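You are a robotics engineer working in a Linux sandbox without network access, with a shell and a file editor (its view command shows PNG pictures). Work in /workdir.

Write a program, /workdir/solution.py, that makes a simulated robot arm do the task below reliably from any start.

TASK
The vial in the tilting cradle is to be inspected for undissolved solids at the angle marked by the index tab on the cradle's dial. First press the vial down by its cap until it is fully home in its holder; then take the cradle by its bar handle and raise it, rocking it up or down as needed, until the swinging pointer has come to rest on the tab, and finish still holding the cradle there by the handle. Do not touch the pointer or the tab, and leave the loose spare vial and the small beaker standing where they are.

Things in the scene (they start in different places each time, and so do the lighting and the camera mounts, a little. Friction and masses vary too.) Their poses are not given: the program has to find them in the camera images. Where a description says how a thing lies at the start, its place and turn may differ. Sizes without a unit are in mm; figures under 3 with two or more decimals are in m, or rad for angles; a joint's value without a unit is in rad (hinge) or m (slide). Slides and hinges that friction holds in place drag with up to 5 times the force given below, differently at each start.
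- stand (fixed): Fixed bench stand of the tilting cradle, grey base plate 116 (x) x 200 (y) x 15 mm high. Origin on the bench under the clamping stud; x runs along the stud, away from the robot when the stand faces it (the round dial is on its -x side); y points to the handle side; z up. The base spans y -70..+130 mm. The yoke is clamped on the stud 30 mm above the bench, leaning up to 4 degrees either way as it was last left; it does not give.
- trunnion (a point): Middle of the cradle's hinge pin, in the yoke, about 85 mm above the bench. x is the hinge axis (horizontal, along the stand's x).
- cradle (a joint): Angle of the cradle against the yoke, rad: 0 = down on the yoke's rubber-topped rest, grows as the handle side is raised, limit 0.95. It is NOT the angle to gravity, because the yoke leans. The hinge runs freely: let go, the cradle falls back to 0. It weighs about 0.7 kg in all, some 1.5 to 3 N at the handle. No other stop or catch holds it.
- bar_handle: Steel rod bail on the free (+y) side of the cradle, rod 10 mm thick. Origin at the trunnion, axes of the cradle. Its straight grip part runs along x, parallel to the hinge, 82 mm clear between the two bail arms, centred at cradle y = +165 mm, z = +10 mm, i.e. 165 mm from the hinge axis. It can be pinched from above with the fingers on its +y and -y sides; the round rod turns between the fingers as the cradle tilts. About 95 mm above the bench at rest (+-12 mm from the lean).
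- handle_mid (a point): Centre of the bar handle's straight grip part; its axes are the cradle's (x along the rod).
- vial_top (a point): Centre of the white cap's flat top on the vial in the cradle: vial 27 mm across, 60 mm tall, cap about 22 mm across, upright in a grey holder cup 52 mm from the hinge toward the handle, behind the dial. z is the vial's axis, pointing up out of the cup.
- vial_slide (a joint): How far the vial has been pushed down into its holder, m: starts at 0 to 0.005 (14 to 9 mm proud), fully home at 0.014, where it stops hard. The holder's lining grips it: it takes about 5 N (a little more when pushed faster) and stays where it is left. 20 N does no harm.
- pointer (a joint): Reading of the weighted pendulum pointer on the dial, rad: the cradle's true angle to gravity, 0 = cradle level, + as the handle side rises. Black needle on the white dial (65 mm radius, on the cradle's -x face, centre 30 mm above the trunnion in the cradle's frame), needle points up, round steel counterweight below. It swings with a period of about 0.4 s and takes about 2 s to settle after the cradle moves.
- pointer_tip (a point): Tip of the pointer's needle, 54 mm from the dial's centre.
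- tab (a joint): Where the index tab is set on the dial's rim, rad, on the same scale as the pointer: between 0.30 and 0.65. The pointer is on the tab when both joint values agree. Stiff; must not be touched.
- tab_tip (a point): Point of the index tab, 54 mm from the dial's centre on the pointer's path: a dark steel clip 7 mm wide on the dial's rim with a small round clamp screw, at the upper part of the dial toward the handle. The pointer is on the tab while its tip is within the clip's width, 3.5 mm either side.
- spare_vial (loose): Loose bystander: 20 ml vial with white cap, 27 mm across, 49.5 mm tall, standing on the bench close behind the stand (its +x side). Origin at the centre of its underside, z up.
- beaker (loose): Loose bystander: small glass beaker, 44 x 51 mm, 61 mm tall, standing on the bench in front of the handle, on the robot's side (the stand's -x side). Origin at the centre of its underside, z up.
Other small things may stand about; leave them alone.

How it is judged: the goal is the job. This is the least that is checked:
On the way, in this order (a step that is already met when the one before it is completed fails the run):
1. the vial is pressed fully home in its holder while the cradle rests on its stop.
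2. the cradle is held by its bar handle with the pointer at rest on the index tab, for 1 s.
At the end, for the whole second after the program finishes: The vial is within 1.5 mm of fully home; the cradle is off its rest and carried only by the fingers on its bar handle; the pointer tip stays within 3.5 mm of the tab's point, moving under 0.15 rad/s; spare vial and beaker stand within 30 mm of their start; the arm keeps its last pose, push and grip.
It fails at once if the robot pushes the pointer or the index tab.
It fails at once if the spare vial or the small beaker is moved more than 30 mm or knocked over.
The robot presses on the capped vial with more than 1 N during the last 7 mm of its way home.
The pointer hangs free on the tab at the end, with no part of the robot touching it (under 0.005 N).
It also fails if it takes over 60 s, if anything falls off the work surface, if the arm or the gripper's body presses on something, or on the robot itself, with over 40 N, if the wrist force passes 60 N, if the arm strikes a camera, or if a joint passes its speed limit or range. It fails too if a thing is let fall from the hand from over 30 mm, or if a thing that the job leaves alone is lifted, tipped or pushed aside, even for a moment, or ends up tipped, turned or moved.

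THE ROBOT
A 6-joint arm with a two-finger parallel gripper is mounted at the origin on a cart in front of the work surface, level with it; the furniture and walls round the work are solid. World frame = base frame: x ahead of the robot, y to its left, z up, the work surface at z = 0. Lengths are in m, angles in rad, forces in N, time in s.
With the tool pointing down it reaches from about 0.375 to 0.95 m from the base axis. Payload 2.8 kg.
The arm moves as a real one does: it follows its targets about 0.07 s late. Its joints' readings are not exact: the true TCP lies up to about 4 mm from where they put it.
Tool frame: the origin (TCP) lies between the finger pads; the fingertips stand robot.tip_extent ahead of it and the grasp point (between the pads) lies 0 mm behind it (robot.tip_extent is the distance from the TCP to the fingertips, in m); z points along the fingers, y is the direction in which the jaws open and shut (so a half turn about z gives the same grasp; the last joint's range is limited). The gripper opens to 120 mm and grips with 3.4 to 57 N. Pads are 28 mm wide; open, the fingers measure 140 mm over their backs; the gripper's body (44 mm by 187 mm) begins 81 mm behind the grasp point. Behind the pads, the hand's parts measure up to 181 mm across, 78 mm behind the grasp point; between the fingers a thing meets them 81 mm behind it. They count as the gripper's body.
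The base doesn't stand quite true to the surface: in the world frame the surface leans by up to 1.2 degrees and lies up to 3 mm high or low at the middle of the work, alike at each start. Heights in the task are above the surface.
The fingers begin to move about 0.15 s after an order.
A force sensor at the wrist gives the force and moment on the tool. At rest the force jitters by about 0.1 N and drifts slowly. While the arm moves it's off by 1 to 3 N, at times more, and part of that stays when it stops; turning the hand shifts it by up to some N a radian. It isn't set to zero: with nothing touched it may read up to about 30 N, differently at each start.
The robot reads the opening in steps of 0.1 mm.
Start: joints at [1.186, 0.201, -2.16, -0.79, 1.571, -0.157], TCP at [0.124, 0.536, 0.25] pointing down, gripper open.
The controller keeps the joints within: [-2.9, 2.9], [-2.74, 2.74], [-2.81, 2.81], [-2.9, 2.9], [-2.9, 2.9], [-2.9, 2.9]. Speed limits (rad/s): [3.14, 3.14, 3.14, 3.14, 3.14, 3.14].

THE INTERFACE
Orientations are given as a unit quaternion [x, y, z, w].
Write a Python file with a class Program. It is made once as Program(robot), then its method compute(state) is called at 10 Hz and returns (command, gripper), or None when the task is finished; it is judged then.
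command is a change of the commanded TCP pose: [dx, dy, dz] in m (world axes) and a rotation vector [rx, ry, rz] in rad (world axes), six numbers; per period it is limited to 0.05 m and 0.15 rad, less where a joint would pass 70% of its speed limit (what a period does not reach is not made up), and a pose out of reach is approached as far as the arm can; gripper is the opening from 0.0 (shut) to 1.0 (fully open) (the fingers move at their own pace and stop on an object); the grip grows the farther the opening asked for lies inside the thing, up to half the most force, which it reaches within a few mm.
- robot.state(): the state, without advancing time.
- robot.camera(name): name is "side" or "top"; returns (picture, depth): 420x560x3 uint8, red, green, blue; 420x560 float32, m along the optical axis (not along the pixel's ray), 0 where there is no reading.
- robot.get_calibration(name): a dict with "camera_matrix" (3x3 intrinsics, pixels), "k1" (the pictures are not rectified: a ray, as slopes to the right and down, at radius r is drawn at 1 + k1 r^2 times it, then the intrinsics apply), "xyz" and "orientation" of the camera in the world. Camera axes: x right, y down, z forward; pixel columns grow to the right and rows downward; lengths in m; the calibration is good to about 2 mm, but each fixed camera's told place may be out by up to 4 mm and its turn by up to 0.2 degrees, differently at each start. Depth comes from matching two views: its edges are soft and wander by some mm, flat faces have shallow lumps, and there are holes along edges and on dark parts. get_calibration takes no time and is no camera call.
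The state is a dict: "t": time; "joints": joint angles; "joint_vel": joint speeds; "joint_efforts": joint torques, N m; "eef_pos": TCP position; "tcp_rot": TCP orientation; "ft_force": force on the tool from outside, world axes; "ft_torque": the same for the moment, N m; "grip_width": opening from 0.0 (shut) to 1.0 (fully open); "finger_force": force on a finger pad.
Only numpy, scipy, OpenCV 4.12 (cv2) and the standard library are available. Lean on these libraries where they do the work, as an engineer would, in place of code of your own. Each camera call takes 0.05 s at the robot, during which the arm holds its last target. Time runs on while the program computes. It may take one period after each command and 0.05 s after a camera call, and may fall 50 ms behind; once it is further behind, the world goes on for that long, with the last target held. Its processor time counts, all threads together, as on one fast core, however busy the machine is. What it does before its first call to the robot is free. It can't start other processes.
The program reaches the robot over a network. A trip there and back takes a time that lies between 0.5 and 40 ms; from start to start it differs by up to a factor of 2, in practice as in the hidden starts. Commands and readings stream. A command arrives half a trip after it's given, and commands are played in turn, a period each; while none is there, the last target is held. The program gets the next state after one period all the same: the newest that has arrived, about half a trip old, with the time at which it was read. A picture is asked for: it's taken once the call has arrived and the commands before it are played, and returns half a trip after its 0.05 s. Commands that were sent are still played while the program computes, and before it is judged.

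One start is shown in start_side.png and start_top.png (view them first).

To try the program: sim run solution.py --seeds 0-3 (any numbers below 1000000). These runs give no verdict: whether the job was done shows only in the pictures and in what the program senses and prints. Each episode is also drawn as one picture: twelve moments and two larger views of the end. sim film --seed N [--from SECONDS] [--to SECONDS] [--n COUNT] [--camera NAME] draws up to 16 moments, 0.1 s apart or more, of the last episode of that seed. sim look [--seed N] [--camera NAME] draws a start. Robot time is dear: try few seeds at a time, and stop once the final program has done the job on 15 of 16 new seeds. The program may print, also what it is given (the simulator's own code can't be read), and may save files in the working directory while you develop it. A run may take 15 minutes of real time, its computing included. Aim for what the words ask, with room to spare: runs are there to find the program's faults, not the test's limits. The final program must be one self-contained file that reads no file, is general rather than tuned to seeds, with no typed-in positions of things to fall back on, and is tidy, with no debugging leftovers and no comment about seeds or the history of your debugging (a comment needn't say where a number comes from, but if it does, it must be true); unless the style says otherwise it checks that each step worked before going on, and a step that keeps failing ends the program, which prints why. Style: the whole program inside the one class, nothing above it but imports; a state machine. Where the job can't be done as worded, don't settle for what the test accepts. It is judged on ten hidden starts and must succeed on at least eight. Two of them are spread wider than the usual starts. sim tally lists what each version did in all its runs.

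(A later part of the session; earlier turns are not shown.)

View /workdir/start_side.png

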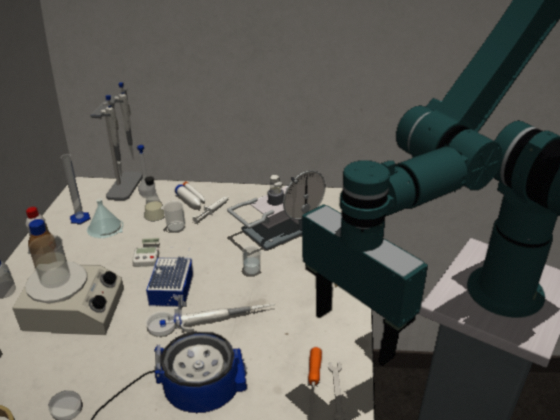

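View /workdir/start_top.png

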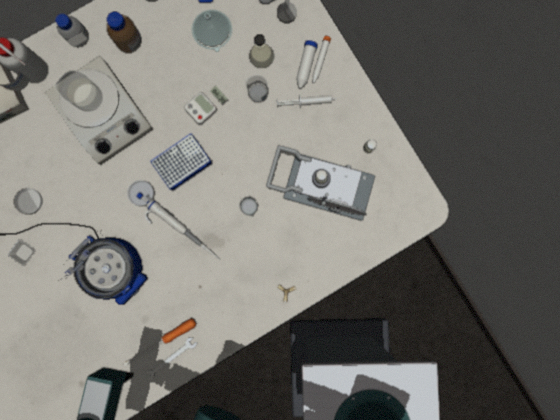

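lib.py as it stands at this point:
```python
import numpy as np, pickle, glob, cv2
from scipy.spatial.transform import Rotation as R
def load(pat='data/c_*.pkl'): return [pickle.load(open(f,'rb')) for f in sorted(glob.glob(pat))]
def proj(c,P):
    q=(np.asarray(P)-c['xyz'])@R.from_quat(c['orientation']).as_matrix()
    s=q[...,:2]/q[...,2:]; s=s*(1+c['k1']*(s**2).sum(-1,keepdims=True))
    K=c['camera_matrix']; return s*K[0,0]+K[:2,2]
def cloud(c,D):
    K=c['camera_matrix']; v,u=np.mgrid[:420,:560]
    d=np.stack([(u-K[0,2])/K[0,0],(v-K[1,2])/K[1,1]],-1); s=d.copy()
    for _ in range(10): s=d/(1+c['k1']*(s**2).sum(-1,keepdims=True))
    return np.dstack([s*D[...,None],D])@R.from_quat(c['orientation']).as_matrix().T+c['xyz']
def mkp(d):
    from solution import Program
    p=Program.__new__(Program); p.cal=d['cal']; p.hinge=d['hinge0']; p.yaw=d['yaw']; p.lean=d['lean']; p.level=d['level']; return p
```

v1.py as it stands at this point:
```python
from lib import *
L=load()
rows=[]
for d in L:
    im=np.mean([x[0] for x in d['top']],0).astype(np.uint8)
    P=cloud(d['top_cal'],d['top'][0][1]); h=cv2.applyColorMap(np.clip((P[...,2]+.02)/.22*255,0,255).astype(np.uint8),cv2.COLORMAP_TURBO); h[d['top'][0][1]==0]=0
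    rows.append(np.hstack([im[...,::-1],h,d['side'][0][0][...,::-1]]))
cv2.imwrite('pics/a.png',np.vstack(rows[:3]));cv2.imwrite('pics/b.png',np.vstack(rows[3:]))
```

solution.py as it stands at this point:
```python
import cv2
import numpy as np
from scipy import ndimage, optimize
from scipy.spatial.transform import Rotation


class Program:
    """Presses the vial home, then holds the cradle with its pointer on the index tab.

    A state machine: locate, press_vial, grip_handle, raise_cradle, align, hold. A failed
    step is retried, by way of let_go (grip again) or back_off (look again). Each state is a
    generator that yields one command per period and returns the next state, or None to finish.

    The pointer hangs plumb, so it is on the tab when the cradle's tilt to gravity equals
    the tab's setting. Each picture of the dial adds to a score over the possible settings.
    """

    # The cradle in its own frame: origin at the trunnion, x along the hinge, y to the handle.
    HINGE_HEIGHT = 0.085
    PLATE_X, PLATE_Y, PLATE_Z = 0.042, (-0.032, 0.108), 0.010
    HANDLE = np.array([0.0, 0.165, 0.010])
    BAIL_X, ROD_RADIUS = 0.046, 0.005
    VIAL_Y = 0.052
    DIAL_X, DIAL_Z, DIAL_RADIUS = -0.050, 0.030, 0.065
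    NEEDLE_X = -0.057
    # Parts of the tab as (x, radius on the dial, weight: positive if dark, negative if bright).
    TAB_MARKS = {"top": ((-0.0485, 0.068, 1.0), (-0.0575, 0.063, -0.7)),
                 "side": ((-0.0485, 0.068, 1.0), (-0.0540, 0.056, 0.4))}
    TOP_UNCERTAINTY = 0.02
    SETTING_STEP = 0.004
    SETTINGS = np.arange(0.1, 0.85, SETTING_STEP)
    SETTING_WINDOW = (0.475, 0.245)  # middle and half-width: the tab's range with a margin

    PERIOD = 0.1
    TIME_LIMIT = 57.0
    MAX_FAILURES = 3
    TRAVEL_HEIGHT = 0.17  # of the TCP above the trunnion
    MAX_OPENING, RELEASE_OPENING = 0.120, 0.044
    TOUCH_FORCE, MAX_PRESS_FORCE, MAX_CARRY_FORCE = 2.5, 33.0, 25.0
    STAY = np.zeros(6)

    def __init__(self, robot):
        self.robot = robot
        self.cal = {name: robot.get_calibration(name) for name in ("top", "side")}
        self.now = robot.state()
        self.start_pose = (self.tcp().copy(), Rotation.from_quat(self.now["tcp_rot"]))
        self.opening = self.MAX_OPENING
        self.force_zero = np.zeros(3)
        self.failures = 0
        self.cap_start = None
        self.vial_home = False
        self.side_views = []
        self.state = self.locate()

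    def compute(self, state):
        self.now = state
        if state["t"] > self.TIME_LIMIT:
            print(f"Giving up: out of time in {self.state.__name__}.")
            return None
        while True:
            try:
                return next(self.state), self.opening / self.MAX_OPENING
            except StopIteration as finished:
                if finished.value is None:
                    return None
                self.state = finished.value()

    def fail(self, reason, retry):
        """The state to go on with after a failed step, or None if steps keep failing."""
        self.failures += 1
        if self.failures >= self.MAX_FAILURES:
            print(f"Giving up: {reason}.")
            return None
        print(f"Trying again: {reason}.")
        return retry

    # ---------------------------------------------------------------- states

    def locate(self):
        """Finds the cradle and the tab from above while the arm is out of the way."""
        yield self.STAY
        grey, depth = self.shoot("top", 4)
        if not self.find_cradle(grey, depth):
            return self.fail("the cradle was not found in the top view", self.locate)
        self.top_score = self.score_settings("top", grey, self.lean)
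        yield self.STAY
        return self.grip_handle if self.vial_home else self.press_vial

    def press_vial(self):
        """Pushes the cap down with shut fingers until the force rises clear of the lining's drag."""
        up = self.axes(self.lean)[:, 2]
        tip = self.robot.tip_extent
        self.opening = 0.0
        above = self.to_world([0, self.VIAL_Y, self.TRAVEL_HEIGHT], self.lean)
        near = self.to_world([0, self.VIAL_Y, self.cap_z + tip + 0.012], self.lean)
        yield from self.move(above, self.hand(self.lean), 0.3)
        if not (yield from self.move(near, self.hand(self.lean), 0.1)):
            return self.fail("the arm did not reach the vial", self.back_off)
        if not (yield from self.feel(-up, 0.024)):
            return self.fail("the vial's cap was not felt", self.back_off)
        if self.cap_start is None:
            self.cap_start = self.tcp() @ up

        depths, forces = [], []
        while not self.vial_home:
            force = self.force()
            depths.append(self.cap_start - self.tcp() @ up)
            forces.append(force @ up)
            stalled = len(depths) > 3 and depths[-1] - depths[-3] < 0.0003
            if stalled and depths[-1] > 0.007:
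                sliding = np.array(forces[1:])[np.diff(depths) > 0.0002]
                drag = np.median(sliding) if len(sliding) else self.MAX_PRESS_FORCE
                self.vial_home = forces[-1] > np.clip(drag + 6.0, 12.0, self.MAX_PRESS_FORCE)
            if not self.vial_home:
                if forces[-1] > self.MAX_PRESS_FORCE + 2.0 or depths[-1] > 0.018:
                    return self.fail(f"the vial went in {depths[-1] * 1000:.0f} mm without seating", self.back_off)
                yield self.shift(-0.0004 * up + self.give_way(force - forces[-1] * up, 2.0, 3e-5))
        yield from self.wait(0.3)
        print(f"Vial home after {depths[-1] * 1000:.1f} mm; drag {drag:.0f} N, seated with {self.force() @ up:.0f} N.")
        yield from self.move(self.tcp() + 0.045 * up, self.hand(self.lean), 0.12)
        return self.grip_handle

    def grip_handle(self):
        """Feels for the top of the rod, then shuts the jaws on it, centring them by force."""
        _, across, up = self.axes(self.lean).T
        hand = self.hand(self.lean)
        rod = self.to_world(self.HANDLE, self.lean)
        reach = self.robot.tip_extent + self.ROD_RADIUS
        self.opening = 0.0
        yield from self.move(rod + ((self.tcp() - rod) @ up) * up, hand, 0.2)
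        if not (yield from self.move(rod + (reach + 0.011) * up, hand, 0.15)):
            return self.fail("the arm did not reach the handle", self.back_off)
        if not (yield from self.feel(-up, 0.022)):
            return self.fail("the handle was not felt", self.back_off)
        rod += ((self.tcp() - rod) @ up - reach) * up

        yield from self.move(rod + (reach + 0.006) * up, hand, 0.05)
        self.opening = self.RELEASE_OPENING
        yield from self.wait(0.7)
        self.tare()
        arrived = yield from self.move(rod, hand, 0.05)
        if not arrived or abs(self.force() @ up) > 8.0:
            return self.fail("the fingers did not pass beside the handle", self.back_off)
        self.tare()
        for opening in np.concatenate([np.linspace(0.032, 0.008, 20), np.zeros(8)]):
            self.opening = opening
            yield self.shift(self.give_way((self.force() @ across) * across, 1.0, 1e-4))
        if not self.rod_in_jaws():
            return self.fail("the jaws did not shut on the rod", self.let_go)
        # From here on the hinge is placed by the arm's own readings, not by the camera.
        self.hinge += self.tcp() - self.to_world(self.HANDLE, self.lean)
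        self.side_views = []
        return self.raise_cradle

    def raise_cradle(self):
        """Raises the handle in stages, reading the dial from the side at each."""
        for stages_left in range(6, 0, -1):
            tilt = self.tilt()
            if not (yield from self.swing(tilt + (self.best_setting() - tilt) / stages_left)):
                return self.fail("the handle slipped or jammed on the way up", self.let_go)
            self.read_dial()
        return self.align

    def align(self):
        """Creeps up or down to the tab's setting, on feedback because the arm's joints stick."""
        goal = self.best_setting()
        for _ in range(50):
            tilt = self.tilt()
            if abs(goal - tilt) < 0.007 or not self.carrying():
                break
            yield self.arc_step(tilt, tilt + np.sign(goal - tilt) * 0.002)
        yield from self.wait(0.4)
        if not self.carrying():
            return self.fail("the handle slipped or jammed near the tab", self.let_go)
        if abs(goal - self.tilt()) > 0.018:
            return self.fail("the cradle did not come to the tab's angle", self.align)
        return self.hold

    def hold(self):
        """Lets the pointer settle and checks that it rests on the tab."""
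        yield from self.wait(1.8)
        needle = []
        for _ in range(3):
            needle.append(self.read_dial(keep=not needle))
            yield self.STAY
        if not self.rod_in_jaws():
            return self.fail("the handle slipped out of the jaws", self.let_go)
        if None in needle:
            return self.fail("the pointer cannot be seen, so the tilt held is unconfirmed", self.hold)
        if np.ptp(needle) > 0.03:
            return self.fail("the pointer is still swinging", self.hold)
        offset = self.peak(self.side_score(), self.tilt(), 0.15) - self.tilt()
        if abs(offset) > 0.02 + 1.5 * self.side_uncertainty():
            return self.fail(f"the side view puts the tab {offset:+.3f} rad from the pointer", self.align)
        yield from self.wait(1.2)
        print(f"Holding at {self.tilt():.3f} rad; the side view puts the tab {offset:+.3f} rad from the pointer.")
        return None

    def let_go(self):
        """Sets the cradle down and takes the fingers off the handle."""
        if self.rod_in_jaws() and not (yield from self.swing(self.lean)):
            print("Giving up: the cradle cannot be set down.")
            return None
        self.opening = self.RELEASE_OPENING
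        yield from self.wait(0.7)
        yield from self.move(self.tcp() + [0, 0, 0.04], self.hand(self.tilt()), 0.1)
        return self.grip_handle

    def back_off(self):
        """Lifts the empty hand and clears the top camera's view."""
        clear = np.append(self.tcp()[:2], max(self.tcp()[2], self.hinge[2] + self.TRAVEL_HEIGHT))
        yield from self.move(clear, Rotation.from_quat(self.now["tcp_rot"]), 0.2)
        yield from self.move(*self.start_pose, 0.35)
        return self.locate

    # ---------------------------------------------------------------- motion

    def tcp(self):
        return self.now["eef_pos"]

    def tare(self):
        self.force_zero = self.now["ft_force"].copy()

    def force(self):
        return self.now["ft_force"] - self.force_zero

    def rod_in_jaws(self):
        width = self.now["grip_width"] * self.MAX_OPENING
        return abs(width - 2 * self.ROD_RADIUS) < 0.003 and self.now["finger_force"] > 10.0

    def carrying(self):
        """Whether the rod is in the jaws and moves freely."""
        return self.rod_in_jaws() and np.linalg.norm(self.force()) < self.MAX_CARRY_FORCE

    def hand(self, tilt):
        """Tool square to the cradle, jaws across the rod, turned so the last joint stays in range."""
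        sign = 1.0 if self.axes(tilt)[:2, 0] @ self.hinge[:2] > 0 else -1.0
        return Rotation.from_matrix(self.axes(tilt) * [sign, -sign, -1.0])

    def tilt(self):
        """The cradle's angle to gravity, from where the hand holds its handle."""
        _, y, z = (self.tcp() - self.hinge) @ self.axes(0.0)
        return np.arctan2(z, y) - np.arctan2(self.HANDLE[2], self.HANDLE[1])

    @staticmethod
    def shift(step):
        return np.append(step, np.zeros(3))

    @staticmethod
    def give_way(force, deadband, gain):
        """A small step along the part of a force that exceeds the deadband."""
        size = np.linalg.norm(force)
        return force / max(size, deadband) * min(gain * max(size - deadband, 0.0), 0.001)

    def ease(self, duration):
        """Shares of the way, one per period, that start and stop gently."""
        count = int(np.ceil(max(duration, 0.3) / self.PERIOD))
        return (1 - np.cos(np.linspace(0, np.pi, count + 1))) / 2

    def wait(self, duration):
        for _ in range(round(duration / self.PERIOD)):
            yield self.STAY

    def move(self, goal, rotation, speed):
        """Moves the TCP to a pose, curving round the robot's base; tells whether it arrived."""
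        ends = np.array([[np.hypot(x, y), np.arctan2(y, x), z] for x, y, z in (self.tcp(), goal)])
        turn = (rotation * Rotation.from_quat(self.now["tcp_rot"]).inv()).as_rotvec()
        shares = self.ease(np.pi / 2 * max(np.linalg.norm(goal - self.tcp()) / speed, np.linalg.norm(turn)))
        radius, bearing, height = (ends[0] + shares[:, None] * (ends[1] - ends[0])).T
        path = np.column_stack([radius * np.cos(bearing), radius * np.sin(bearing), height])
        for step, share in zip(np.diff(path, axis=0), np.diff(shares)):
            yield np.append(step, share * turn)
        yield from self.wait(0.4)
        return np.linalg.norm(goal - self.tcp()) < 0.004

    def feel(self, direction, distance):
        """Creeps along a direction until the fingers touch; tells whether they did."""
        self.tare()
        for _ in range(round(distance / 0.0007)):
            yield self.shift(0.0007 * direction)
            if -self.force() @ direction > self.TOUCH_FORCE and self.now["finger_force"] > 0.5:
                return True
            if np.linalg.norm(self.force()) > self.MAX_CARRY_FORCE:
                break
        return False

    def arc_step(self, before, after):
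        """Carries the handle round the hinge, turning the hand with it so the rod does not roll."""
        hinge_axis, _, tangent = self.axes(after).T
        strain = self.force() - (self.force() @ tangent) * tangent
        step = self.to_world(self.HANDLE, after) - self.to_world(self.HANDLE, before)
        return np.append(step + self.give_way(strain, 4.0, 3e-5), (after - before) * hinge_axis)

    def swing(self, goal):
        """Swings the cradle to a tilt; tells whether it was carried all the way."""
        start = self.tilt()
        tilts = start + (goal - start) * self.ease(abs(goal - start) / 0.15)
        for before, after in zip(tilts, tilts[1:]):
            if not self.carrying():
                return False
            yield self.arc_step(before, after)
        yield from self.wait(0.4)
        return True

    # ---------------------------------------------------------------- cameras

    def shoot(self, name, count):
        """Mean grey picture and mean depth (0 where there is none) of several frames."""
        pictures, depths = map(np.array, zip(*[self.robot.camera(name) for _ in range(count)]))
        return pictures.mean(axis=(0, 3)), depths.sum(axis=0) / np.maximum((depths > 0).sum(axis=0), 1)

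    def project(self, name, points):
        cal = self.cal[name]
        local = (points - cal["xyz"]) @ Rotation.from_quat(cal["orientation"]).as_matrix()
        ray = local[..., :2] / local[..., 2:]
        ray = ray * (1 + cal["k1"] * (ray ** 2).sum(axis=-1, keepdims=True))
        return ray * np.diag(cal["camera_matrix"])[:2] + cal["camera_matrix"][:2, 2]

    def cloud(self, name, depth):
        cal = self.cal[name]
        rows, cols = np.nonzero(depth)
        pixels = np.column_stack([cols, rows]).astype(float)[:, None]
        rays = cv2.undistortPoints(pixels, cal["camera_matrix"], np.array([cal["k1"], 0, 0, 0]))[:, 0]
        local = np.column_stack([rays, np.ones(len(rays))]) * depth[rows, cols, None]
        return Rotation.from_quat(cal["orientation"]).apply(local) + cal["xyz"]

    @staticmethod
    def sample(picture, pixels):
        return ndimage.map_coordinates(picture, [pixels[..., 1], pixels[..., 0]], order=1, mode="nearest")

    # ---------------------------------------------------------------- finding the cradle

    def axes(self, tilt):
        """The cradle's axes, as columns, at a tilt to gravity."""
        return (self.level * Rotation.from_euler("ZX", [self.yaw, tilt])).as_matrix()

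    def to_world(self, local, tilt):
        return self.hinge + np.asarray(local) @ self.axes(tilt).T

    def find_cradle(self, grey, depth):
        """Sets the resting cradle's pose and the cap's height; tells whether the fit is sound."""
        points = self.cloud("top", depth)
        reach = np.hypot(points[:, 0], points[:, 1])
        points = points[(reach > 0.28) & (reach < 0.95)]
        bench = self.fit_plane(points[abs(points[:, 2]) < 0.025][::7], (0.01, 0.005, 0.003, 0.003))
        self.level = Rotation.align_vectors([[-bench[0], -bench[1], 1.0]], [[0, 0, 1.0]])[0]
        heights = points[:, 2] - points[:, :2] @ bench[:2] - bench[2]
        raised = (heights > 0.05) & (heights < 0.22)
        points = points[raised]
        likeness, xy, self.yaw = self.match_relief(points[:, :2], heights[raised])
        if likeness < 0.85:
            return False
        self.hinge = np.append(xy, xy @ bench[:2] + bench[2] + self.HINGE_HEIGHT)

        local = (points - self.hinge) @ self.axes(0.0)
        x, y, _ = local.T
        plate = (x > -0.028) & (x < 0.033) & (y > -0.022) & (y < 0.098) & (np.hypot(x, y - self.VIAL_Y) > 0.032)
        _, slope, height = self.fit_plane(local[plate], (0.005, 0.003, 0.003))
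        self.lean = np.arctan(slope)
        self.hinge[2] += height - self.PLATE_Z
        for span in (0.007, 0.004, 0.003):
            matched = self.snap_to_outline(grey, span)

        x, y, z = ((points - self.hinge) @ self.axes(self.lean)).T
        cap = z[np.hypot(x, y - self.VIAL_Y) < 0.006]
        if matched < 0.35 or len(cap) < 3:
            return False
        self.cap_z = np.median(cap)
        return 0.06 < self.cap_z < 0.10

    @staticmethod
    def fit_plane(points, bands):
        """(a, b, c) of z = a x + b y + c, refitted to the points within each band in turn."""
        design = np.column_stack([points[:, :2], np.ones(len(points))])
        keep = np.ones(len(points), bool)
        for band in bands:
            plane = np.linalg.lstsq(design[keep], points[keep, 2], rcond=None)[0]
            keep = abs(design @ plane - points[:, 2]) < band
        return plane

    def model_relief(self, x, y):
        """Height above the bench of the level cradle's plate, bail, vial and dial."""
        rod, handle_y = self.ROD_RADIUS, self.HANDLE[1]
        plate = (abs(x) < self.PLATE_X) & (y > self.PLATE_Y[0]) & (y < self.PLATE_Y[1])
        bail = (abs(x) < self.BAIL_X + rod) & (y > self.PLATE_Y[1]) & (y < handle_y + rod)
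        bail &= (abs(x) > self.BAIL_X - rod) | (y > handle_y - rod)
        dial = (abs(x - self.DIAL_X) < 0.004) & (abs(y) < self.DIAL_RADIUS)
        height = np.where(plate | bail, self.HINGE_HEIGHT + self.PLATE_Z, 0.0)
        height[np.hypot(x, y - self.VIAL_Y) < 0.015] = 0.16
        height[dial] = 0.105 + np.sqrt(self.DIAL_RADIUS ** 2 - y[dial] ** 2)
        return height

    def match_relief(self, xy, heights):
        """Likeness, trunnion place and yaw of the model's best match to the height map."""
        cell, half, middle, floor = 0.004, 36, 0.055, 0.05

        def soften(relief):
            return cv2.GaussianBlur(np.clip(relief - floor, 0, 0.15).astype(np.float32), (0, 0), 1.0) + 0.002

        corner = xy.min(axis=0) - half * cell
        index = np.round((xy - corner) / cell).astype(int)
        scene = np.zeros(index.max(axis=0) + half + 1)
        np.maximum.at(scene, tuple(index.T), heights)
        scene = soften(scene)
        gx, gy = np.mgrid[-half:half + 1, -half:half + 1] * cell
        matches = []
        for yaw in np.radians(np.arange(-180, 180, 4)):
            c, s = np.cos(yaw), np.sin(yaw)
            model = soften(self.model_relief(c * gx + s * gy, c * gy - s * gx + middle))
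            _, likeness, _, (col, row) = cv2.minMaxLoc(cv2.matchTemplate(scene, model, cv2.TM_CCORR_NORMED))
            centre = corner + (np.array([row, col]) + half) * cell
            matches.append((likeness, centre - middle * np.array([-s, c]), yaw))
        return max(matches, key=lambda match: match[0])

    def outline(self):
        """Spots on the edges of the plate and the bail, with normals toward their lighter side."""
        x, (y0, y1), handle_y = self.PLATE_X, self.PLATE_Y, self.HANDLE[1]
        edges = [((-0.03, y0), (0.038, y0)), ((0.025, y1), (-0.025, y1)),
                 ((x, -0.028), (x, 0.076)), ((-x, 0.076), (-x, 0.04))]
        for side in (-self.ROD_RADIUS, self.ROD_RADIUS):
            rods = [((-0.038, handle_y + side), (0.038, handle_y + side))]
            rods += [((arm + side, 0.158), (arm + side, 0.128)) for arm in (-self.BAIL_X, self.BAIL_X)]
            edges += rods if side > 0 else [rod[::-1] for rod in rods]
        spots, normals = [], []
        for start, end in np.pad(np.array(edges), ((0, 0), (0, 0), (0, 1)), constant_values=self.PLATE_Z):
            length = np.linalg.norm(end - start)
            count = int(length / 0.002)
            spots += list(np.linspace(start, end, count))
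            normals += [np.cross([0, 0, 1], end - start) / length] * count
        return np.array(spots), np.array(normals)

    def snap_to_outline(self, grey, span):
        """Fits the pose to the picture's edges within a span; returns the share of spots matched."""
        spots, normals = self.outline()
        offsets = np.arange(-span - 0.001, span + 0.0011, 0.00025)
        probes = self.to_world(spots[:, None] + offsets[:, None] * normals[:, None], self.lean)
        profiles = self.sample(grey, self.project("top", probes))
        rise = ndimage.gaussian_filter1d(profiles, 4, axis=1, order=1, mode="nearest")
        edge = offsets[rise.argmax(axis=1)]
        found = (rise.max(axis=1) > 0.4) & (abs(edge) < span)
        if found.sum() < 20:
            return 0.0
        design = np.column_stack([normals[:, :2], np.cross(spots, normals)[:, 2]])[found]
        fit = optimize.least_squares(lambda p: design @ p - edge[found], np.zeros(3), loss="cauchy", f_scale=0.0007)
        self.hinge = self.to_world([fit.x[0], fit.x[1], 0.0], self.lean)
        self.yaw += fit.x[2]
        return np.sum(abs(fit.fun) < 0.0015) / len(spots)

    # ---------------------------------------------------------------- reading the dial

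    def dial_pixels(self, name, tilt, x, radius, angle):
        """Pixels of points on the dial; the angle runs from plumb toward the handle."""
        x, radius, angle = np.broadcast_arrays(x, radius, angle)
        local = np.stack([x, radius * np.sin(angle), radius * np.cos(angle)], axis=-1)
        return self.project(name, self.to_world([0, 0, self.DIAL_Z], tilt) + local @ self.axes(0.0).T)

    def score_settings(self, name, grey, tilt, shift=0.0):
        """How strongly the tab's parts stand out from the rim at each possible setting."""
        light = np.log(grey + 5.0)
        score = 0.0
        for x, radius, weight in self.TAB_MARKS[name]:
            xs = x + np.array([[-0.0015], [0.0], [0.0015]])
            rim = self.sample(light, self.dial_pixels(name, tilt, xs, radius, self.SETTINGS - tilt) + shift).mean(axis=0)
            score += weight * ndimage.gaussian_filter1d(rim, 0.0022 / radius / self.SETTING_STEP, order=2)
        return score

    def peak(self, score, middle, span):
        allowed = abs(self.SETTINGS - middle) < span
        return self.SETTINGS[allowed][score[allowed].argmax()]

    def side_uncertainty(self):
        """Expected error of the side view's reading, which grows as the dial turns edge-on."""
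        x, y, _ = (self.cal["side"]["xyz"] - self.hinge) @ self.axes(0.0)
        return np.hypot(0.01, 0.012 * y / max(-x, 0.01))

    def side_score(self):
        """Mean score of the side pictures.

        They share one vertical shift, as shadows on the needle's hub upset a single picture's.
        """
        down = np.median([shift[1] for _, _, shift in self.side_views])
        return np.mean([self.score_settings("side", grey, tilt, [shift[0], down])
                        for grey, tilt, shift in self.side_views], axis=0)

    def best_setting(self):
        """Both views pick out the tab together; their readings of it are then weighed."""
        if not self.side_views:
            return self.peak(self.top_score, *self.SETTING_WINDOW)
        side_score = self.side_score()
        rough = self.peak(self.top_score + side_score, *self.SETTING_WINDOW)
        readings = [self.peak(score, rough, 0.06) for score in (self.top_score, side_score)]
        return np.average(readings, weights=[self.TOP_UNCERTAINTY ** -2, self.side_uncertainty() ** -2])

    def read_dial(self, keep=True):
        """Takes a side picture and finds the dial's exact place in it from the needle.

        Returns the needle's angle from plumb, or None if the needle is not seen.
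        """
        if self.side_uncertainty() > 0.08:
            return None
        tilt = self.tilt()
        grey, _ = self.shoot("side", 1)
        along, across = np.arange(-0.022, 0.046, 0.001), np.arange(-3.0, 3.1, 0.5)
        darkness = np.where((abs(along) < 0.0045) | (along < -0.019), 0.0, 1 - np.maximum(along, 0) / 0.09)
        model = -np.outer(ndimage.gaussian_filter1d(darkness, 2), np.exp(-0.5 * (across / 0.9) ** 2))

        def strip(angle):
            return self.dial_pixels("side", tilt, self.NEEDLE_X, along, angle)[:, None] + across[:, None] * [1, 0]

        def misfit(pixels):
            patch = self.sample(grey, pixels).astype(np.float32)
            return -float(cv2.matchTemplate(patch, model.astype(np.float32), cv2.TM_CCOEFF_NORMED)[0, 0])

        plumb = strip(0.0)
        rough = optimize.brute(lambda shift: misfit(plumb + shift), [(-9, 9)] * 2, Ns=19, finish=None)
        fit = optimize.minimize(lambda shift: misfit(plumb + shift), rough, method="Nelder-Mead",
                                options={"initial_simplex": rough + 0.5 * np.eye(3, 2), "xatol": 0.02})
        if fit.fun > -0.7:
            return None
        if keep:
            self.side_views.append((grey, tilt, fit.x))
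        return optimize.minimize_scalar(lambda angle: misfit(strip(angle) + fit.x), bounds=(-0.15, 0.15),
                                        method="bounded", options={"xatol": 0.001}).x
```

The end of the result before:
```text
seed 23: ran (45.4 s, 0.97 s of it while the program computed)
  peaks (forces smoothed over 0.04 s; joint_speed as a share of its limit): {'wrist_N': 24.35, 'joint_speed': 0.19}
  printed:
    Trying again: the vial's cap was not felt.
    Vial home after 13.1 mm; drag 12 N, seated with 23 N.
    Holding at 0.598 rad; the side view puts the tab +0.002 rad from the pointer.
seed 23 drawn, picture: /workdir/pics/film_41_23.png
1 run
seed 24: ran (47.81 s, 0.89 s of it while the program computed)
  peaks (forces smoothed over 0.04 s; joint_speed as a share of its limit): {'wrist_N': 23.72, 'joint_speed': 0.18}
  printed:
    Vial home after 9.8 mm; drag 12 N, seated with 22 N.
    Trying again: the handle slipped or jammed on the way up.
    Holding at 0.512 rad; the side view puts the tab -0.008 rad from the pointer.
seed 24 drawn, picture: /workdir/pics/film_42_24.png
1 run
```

```bash
cd /workdir; sim run solution.py --seeds 100-107; sim run solution.py --seeds 108-115
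```

```text
seed 100: ran (32.07 s, 0.73 s of it while the program computed)
  peaks (forces smoothed over 0.04 s; joint_speed as a share of its limit): {'wrist_N': 24.32, 'joint_speed': 0.16}
  printed:
    Vial home after 10.2 mm; drag 12 N, seated with 22 N.
    Holding at 0.506 rad; the side view puts the tab -0.002 rad from the pointer.
seed 101: ran (35.01 s, 0.76 s of it while the program computed)
  peaks (forces smoothed over 0.04 s; joint_speed as a share of its limit): {'wrist_N': 21.41, 'joint_speed': 0.18}
  printed:
    Vial home after 9.8 mm; drag 12 N, seated with 20 N.
    Holding at 0.684 rad; the side view puts the tab -0.000 rad from the pointer.
seed 102: ran (33.05 s, 0.8 s of it while the program computed)
  peaks (forces smoothed over 0.04 s; joint_speed as a share of its limit): {'wrist_N': 32.78, 'joint_speed': 0.18}
  printed:
    Vial home after 9.7 mm; drag 11 N, seated with 20 N.
    Holding at 0.436 rad; the side view puts the tab +0.008 rad from the pointer.
seed 103: ran (32.16 s, 0.77 s of it while the program computed)
  peaks (forces smoothed over 0.04 s; joint_speed as a share of its limit): {'wrist_N': 23.62, 'joint_speed': 0.19}
  printed:
    Vial home after 12.7 mm; drag 12 N, seated with 22 N.
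    Holding at 0.341 rad; the side view puts the tab +0.011 rad from the pointer.
seed 104: ran (34.08 s, 0.73 s of it while the program computed)
  peaks (forces smoothed over 0.04 s; joint_speed as a share of its limit): {'wrist_N': 23.23, 'joint_speed': 0.16}
  printed:
    Vial home after 10.5 mm; drag 12 N, seated with 22 N.
    Holding at 0.568 rad; the side view puts the tab -0.004 rad from the pointer.
seed 105: ran (31.62 s, 0.75 s of it while the program computed)
  peaks (forces smoothed over 0.04 s; joint_speed as a share of its limit): {'wrist_N': 21.85, 'joint_speed': 0.16}
  printed:
    Vial home after 9.6 mm; drag 12 N, seated with 20 N.
    Holding at 0.392 rad; the side view puts the tab +0.004 rad from the pointer.
seed 106: ran (33.61 s, 0.76 s of it while the program computed)
  peaks (forces smoothed over 0.04 s; joint_speed as a share of its limit): {'wrist_N': 23.55, 'joint_speed': 0.19}
  printed:
    Vial home after 12.5 mm; drag 12 N, seated with 22 N.
    Holding at 0.354 rad; the side view puts the tab -0.002 rad from the pointer.
seed 107: ran (32.95 s, 0.74 s of it while the program computed)
  peaks (forces smoothed over 0.04 s; joint_speed as a share of its limit): {'wrist_N': 21.79, 'joint_speed': 0.19}
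  printed:
    Vial home after 12.0 mm; drag 12 N, seated with 20 N.
    Holding at 0.344 rad; the side view puts the tab -0.004 rad from the pointer.
seed 100 drawn, picture: /workdir/pics/film_50_100.png
seed 101 drawn, picture: /workdir/pics/film_50_101.png
seed 102 drawn, picture: /workdir/pics/film_50_102.png
seed 103 drawn, picture: /workdir/pics/film_50_103.png
seed 104 drawn, picture: /workdir/pics/film_50_104.png
seed 105 drawn, picture: /workdir/pics/film_50_105.png
seed 106 drawn, picture: /workdir/pics/film_50_106.png
seed 107 drawn, picture: /workdir/pics/film_50_107.png
8 run
seed 108: ran (30.76 s, 0.79 s of it while the program computed)
  peaks (forces smoothed over 0.04 s; joint_speed as a share of its limit): {'wrist_N': 23.84, 'joint_speed': 0.18}
  printed:
    Vial home after 11.7 mm; drag 12 N, seated with 22 N.
    Holding at 0.311 rad; the side view puts the tab -0.003 rad from the pointer.
seed 109: ran (32.43 s, 0.71 s of it while the program computed)
  peaks (forces smoothed over 0.04 s; joint_speed as a share of its limit): {'wrist_N': 24.11, 'joint_speed': 0.17}
  printed:
    Vial home after 13.4 mm; drag 12 N, seated with 23 N.
    Holding at 0.352 rad; the side view puts the tab -0.000 rad from the pointer.
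seed 110: ran (36.58 s, 0.75 s of it while the program computed)
  peaks (forces smoothed over 0.04 s; joint_speed as a share of its limit): {'wrist_N': 23.06, 'joint_speed': 0.19}
  printed:
    Vial home after 13.8 mm; drag 12 N, seated with 22 N.
    Holding at 0.599 rad; the side view puts the tab -0.007 rad from the pointer.
seed 111: ran (33.07 s, 0.73 s of it while the program computed)
  peaks (forces smoothed over 0.04 s; joint_speed as a share of its limit): {'wrist_N': 21.16, 'joint_speed': 0.17}
  printed:
    Vial home after 10.1 mm; drag 11 N, seated with 19 N.
    Holding at 0.345 rad; the side view puts the tab -0.013 rad from the pointer.
seed 112: ran (34.5 s, 0.67 s of it while the program computed)
  peaks (forces smoothed over 0.04 s; joint_speed as a share of its limit): {'wrist_N': 19.04, 'joint_speed': 0.17}
  printed:
    Vial home after 10.0 mm; drag 8 N, seated with 17 N.
    Holding at 0.486 rad; the side view puts the tab -0.006 rad from the pointer.
seed 113: ran (38.98 s, 0.87 s of it while the program computed)
  peaks (forces smoothed over 0.04 s; joint_speed as a share of its limit): {'wrist_N': 23.87, 'joint_speed': 0.18}
  printed:
    Vial home after 11.6 mm; drag 12 N, seated with 22 N.
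    Trying again: the pointer cannot be seen, so the tilt held is unconfirmed.
    Trying again: the pointer cannot be seen, so the tilt held is unconfirmed.
    Giving up: the pointer cannot be seen, so the tilt held is unconfirmed.
seed 114: ran (34.26 s, 0.73 s of it while the program computed)
  peaks (forces smoothed over 0.04 s; joint_speed as a share of its limit): {'wrist_N': 21.34, 'joint_speed': 0.17}
  printed:
    Vial home after 12.0 mm; drag 12 N, seated with 20 N.
    Holding at 0.531 rad; the side view puts the tab +0.001 rad from the pointer.
seed 115: ran (35.34 s, 0.72 s of it while the program computed)
  peaks (forces smoothed over 0.04 s; joint_speed as a share of its limit): {'wrist_N': 22.18, 'joint_speed': 0.18}
  printed:
    Vial home after 11.1 mm; drag 12 N, seated with 21 N.
    Holding at 0.373 rad; the side view puts the tab +0.003 rad from the pointer.
seed 108 drawn, picture: /workdir/pics/film_58_108.png
seed 109 drawn, picture: /workdir/pics/film_58_109.png
seed 110 drawn, picture: /workdir/pics/film_58_110.png
seed 111 drawn, picture: /workdir/pics/film_58_111.png
seed 112 drawn, picture: /workdir/pics/film_58_112.png
seed 113 drawn, picture: /workdir/pics/film_58_113.png
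seed 114 drawn, picture: /workdir/pics/film_58_114.png
seed 115 drawn, picture: /workdir/pics/film_58_115.png
8 run
```

```bash
cd /workdir; cat > v14.py <<'E'
import cv2,glob,numpy as np
fs=sorted(glob.glob('pics/film_5[08]_1*.png')); T=[]
for f in fs:
    im=cv2.imread(f)[675:,600:]; c=cv2.resize(im[130:280,230:400],None,fx=2.8,fy=2.8,interpolation=cv2.INTER_CUBIC); cv2.putText(c,f[-7:-4],(5,25),0,.8,(0,255,255),2); T.append(c)
cv2.imwrite('pics/a.png',np.vstack([np.hstack(T[i:i+4]) for i in range(0,16,4)]))
E
python3 v14.py
```

View /workdir/pics/a.png

View /workdir/pics/film_58_113.png

View /workdir/pics/film_50_102.png

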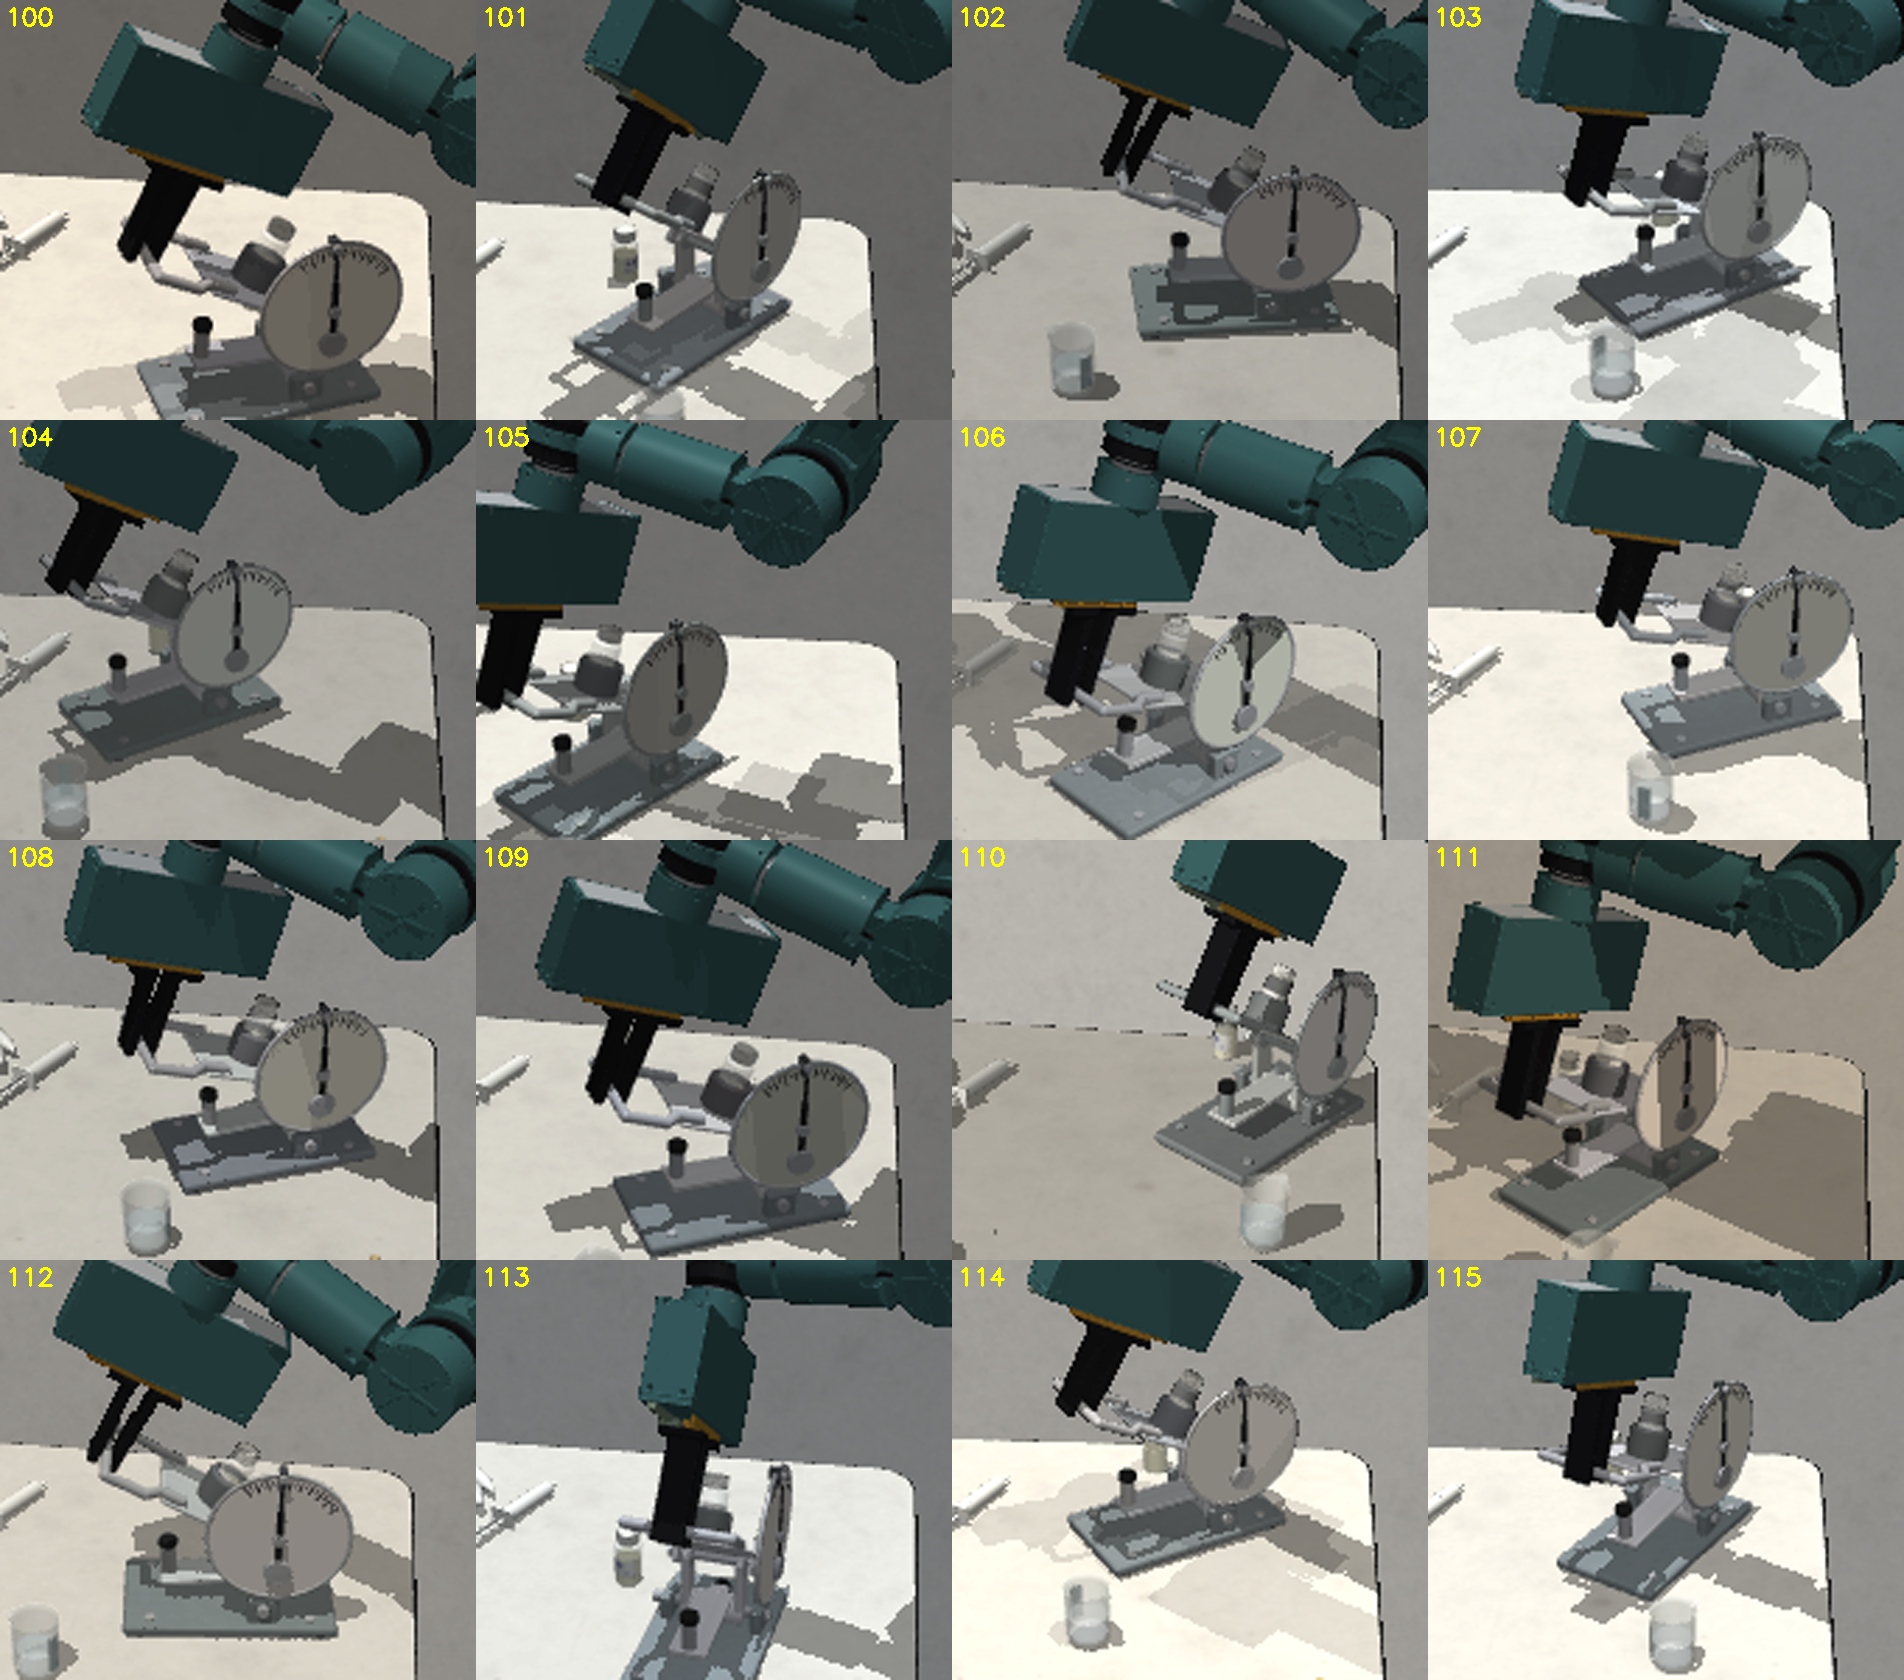

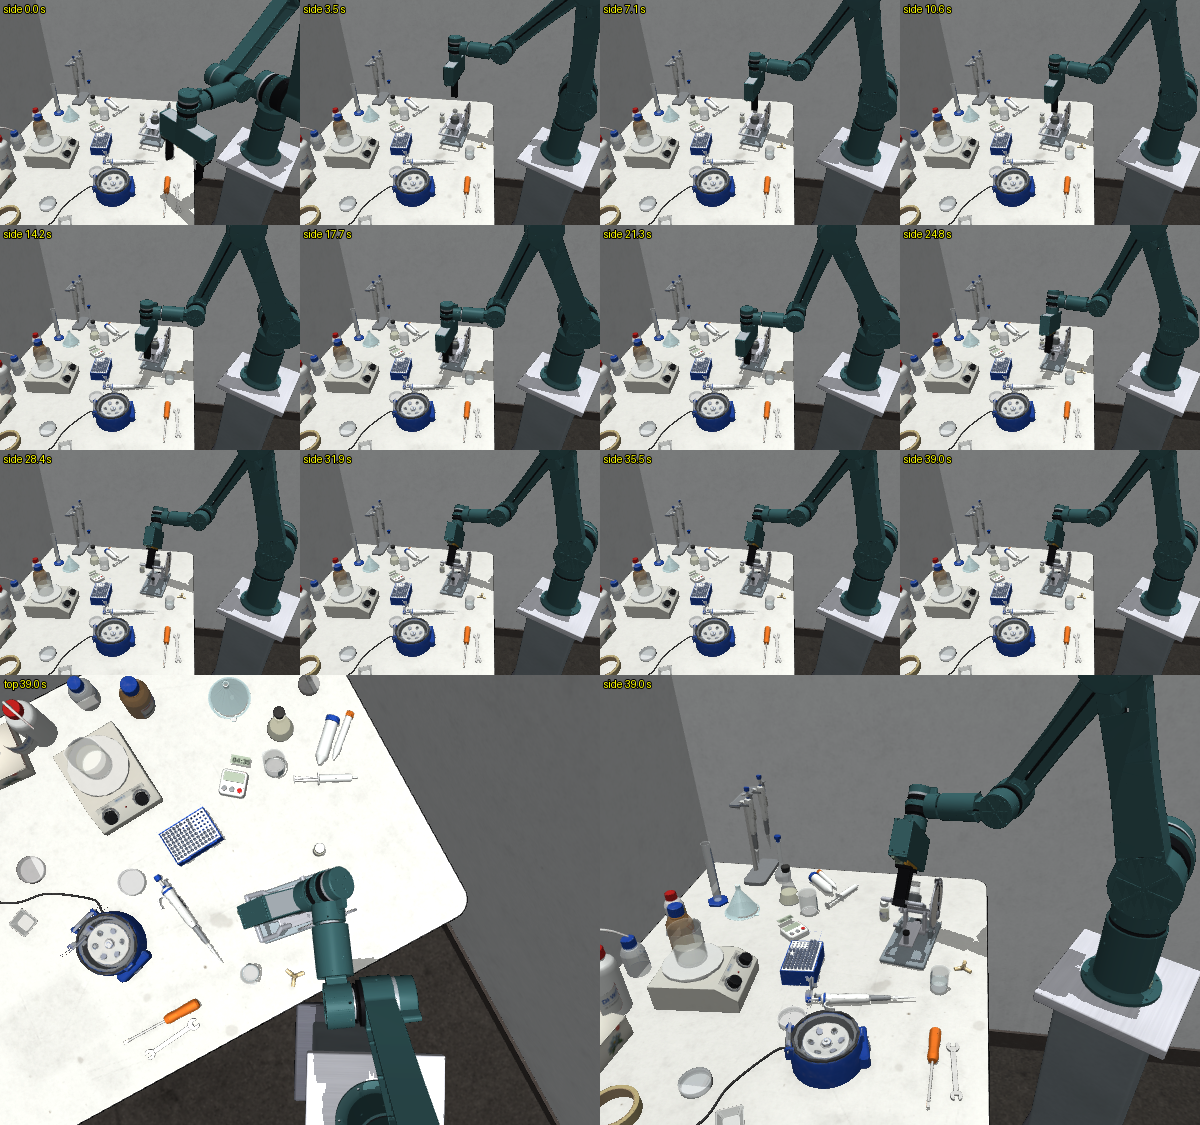

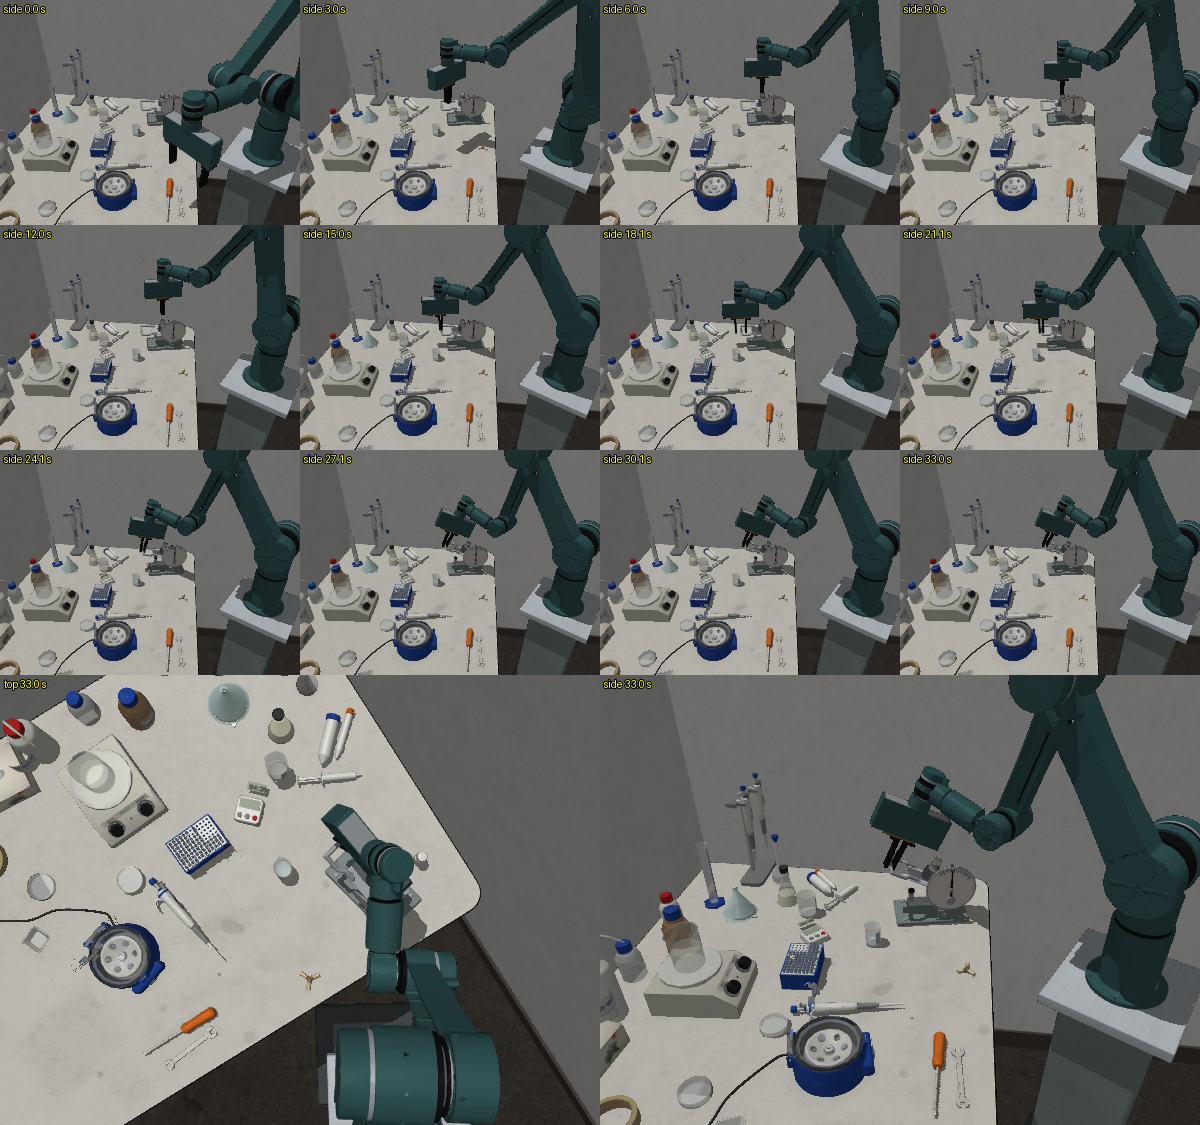

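```bash
cd /workdir; sed -i "s/\[int(1000.* for x in s.side_scores\]/len(s.side_views)/; s#data/g_#data/h_#" dbg_tail.py; cat solution.py dbg_tail.py > dbg.py; sim run dbg.py --seeds 102-102; sim run dbg.py --seeds 113-113; cat > v15.py <<'E'
from lib import *
np.set_printoptions(linewidth=220,suppress=True,precision=1)
a,b=load('data/h_*.pkl')
p=mkp(a); A=p.axes(p.lean)
for l in a['log']:
    if l[1]=='grip_handle' and np.linalg.norm(l[3])>3.5 or np.linalg.norm(l[3])>14: print(round(l[0],1),l[1],(l[2]-p.hinge)@A*1e3,l[3]@A,round(l[4]*120,1),round(l[5],1))
p=mkp(b); g=b['top'][0]; sc=p.score_settings('top',g,p.lean); s=p.peak(sc,.475,.245); print(s,(sc[::4]*1e4).round())
X,Y=np.meshgrid(np.arange(-25,-75,-1/8)/1000,np.arange(65,-10,-1/8)/1000,indexing='ij')
o=cv2.cvtColor(p.sample(g,p.project('top',p.to_world(np.dstack([X,Y,0*X+.03+.068*np.cos(s)]),p.lean))).astype(np.uint8),cv2.COLOR_GRAY2BGR)
cv2.circle(o,(round((65-68*np.sin(s))*8),188),3,(0,0,255),-1); cv2.imwrite('pics/a.png',o)
E
python3 v15.py
```

View /workdir/pics/a.png

```text
seed 102: ran (33.07 s, 0.72 s of it while the program computed)
  peaks (forces smoothed over 0.04 s; joint_speed as a share of its limit): {'wrist_N': 33.08, 'joint_speed': 0.18}
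  printed:
    Vial home after 9.8 mm; drag 12 N, seated with 23 N.
    Holding at 0.445 rad; the side view puts the tab -0.001 rad from the pointer.
    yaw -48.0 lean 0.001 top 0.424 side 7 goal 0.44 su 0.01 dh [ 0.8 -2.6  6. ] F [-0.7  5.4 -0.3]
seed 102 drawn, picture: /workdir/pics/film_59_102.png
1 run
seed 113: ran (39.09 s, 0.97 s of it while the program computed)
  peaks (forces smoothed over 0.04 s; joint_speed as a share of its limit): {'wrist_N': 23.87, 'joint_speed': 0.18}
  printed:
    Vial home after 11.6 mm; drag 12 N, seated with 22 N.
    Trying again: the pointer cannot be seen, so the tilt held is unconfirmed.
    Trying again: the pointer cannot be seen, so the tilt held is unconfirmed.
    Giving up: the pointer cannot be seen, so the tilt held is unconfirmed.
    yaw 20.0 lean 0.006 top 0.668 side 0 goal 0.668 su 0.045 dh [-0.5  1.6  0. ] F [ 6.7  3.1 -0.2]
seed 113 drawn, picture: /workdir/pics/film_60_113.png
1 run
7.8 press_vial [ 0.5 52.7 96.8] [-4.9 -5.5 12. ] 0.5 5.8
10.7 press_vial [ 0.3 52.7 87.3] [-3.2 -3.1 14.8] 0.5 7.2
10.8 press_vial [ 0.3 52.8 87.2] [-4.7 -4.6 17.5] 0.5 8.7
10.9 press_vial [ 0.4 52.9 87.2] [-6.1 -5.8 20.2] 0.5 10.0
11.0 press_vial [ 0.5 52.9 87.2] [-6.8 -6.7 22.7] 0.5 11.2
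11.1 press_vial [ 0.5 52.9 87.2] [-6.8 -6.5 22.5] 0.5 11.2
11.2 press_vial [ 0.5 52.9 87.2] [-6.7 -6.6 22.5] 0.5 11.2
11.3 press_vial [ 0.5 52.9 87.2] [-6.8 -6.7 22.5] 0.5 11.2
11.4 press_vial [ 0.2 52.6 87.2] [-3.  -1.8 17.1] 0.5 8.6
15.9 grip_handle [ -0.4 165.5  31.8] [-3.3 -4.   6.5] 0.5 3.3
16.0 grip_handle [ -0.4 165.5  31.8] [-4.  -5.7 10.1] 0.5 5.3
16.1 grip_handle [ -0.3 165.5  31.8] [-4.1 -5.8  9.8] 0.5 5.0
20.1 grip_handle [  0.7 164.6  16.1] [-2.6 -6.   5.1] 14.3 3.2
20.2 grip_handle [  0.8 164.1  15.9] [ -5.2 -10.3   9.6] 13.1 5.6
20.3 grip_handle [  0.9 163.5  15.9] [ -7.8 -16.   14.2] 11.9 8.2
20.4 grip_handle [  1.  163.   15.8] [-10.8 -21.   19.5] 10.7 10.8
20.5 grip_handle [  1.  162.6  15.8] [-12.1 -22.1  22.4] 9.6 28.0
20.6 grip_handle [  1.  162.5  15.8] [-10.9 -17.4  20.2] 9.6 28.4
20.7 grip_handle [  0.9 162.5  15.8] [ -9.7 -13.5  17.9] 9.6 28.4
20.8 grip_handle [  0.9 162.5  15.9] [-8.5 -9.5 15.5] 9.6 28.4
20.9 grip_handle [  0.9 162.5  15.9] [-6.9 -5.4 13.4] 9.6 28.4
21.0 grip_handle [  0.8 162.4  16. ] [-4.7 -0.5  8.4] 9.6 28.4
21.1 grip_handle [  0.8 162.4  16. ] [-3.9  2.4  6.3] 9.6 28.4
0.6680000000000005 [ 1. -0. -2. -2. -1. -0. -1. -3. -5. -5. -4. -1.  1.  2.  3.  2.  1.  1.  3.  4.  5.  3. -1. -4. -6. -6. -4. -3. -3. -6. -8. -7. -2.  5. 12. 15. 15. 13.  8.  2. -4. -8. -9. -7. -5. -3. -2.]
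```

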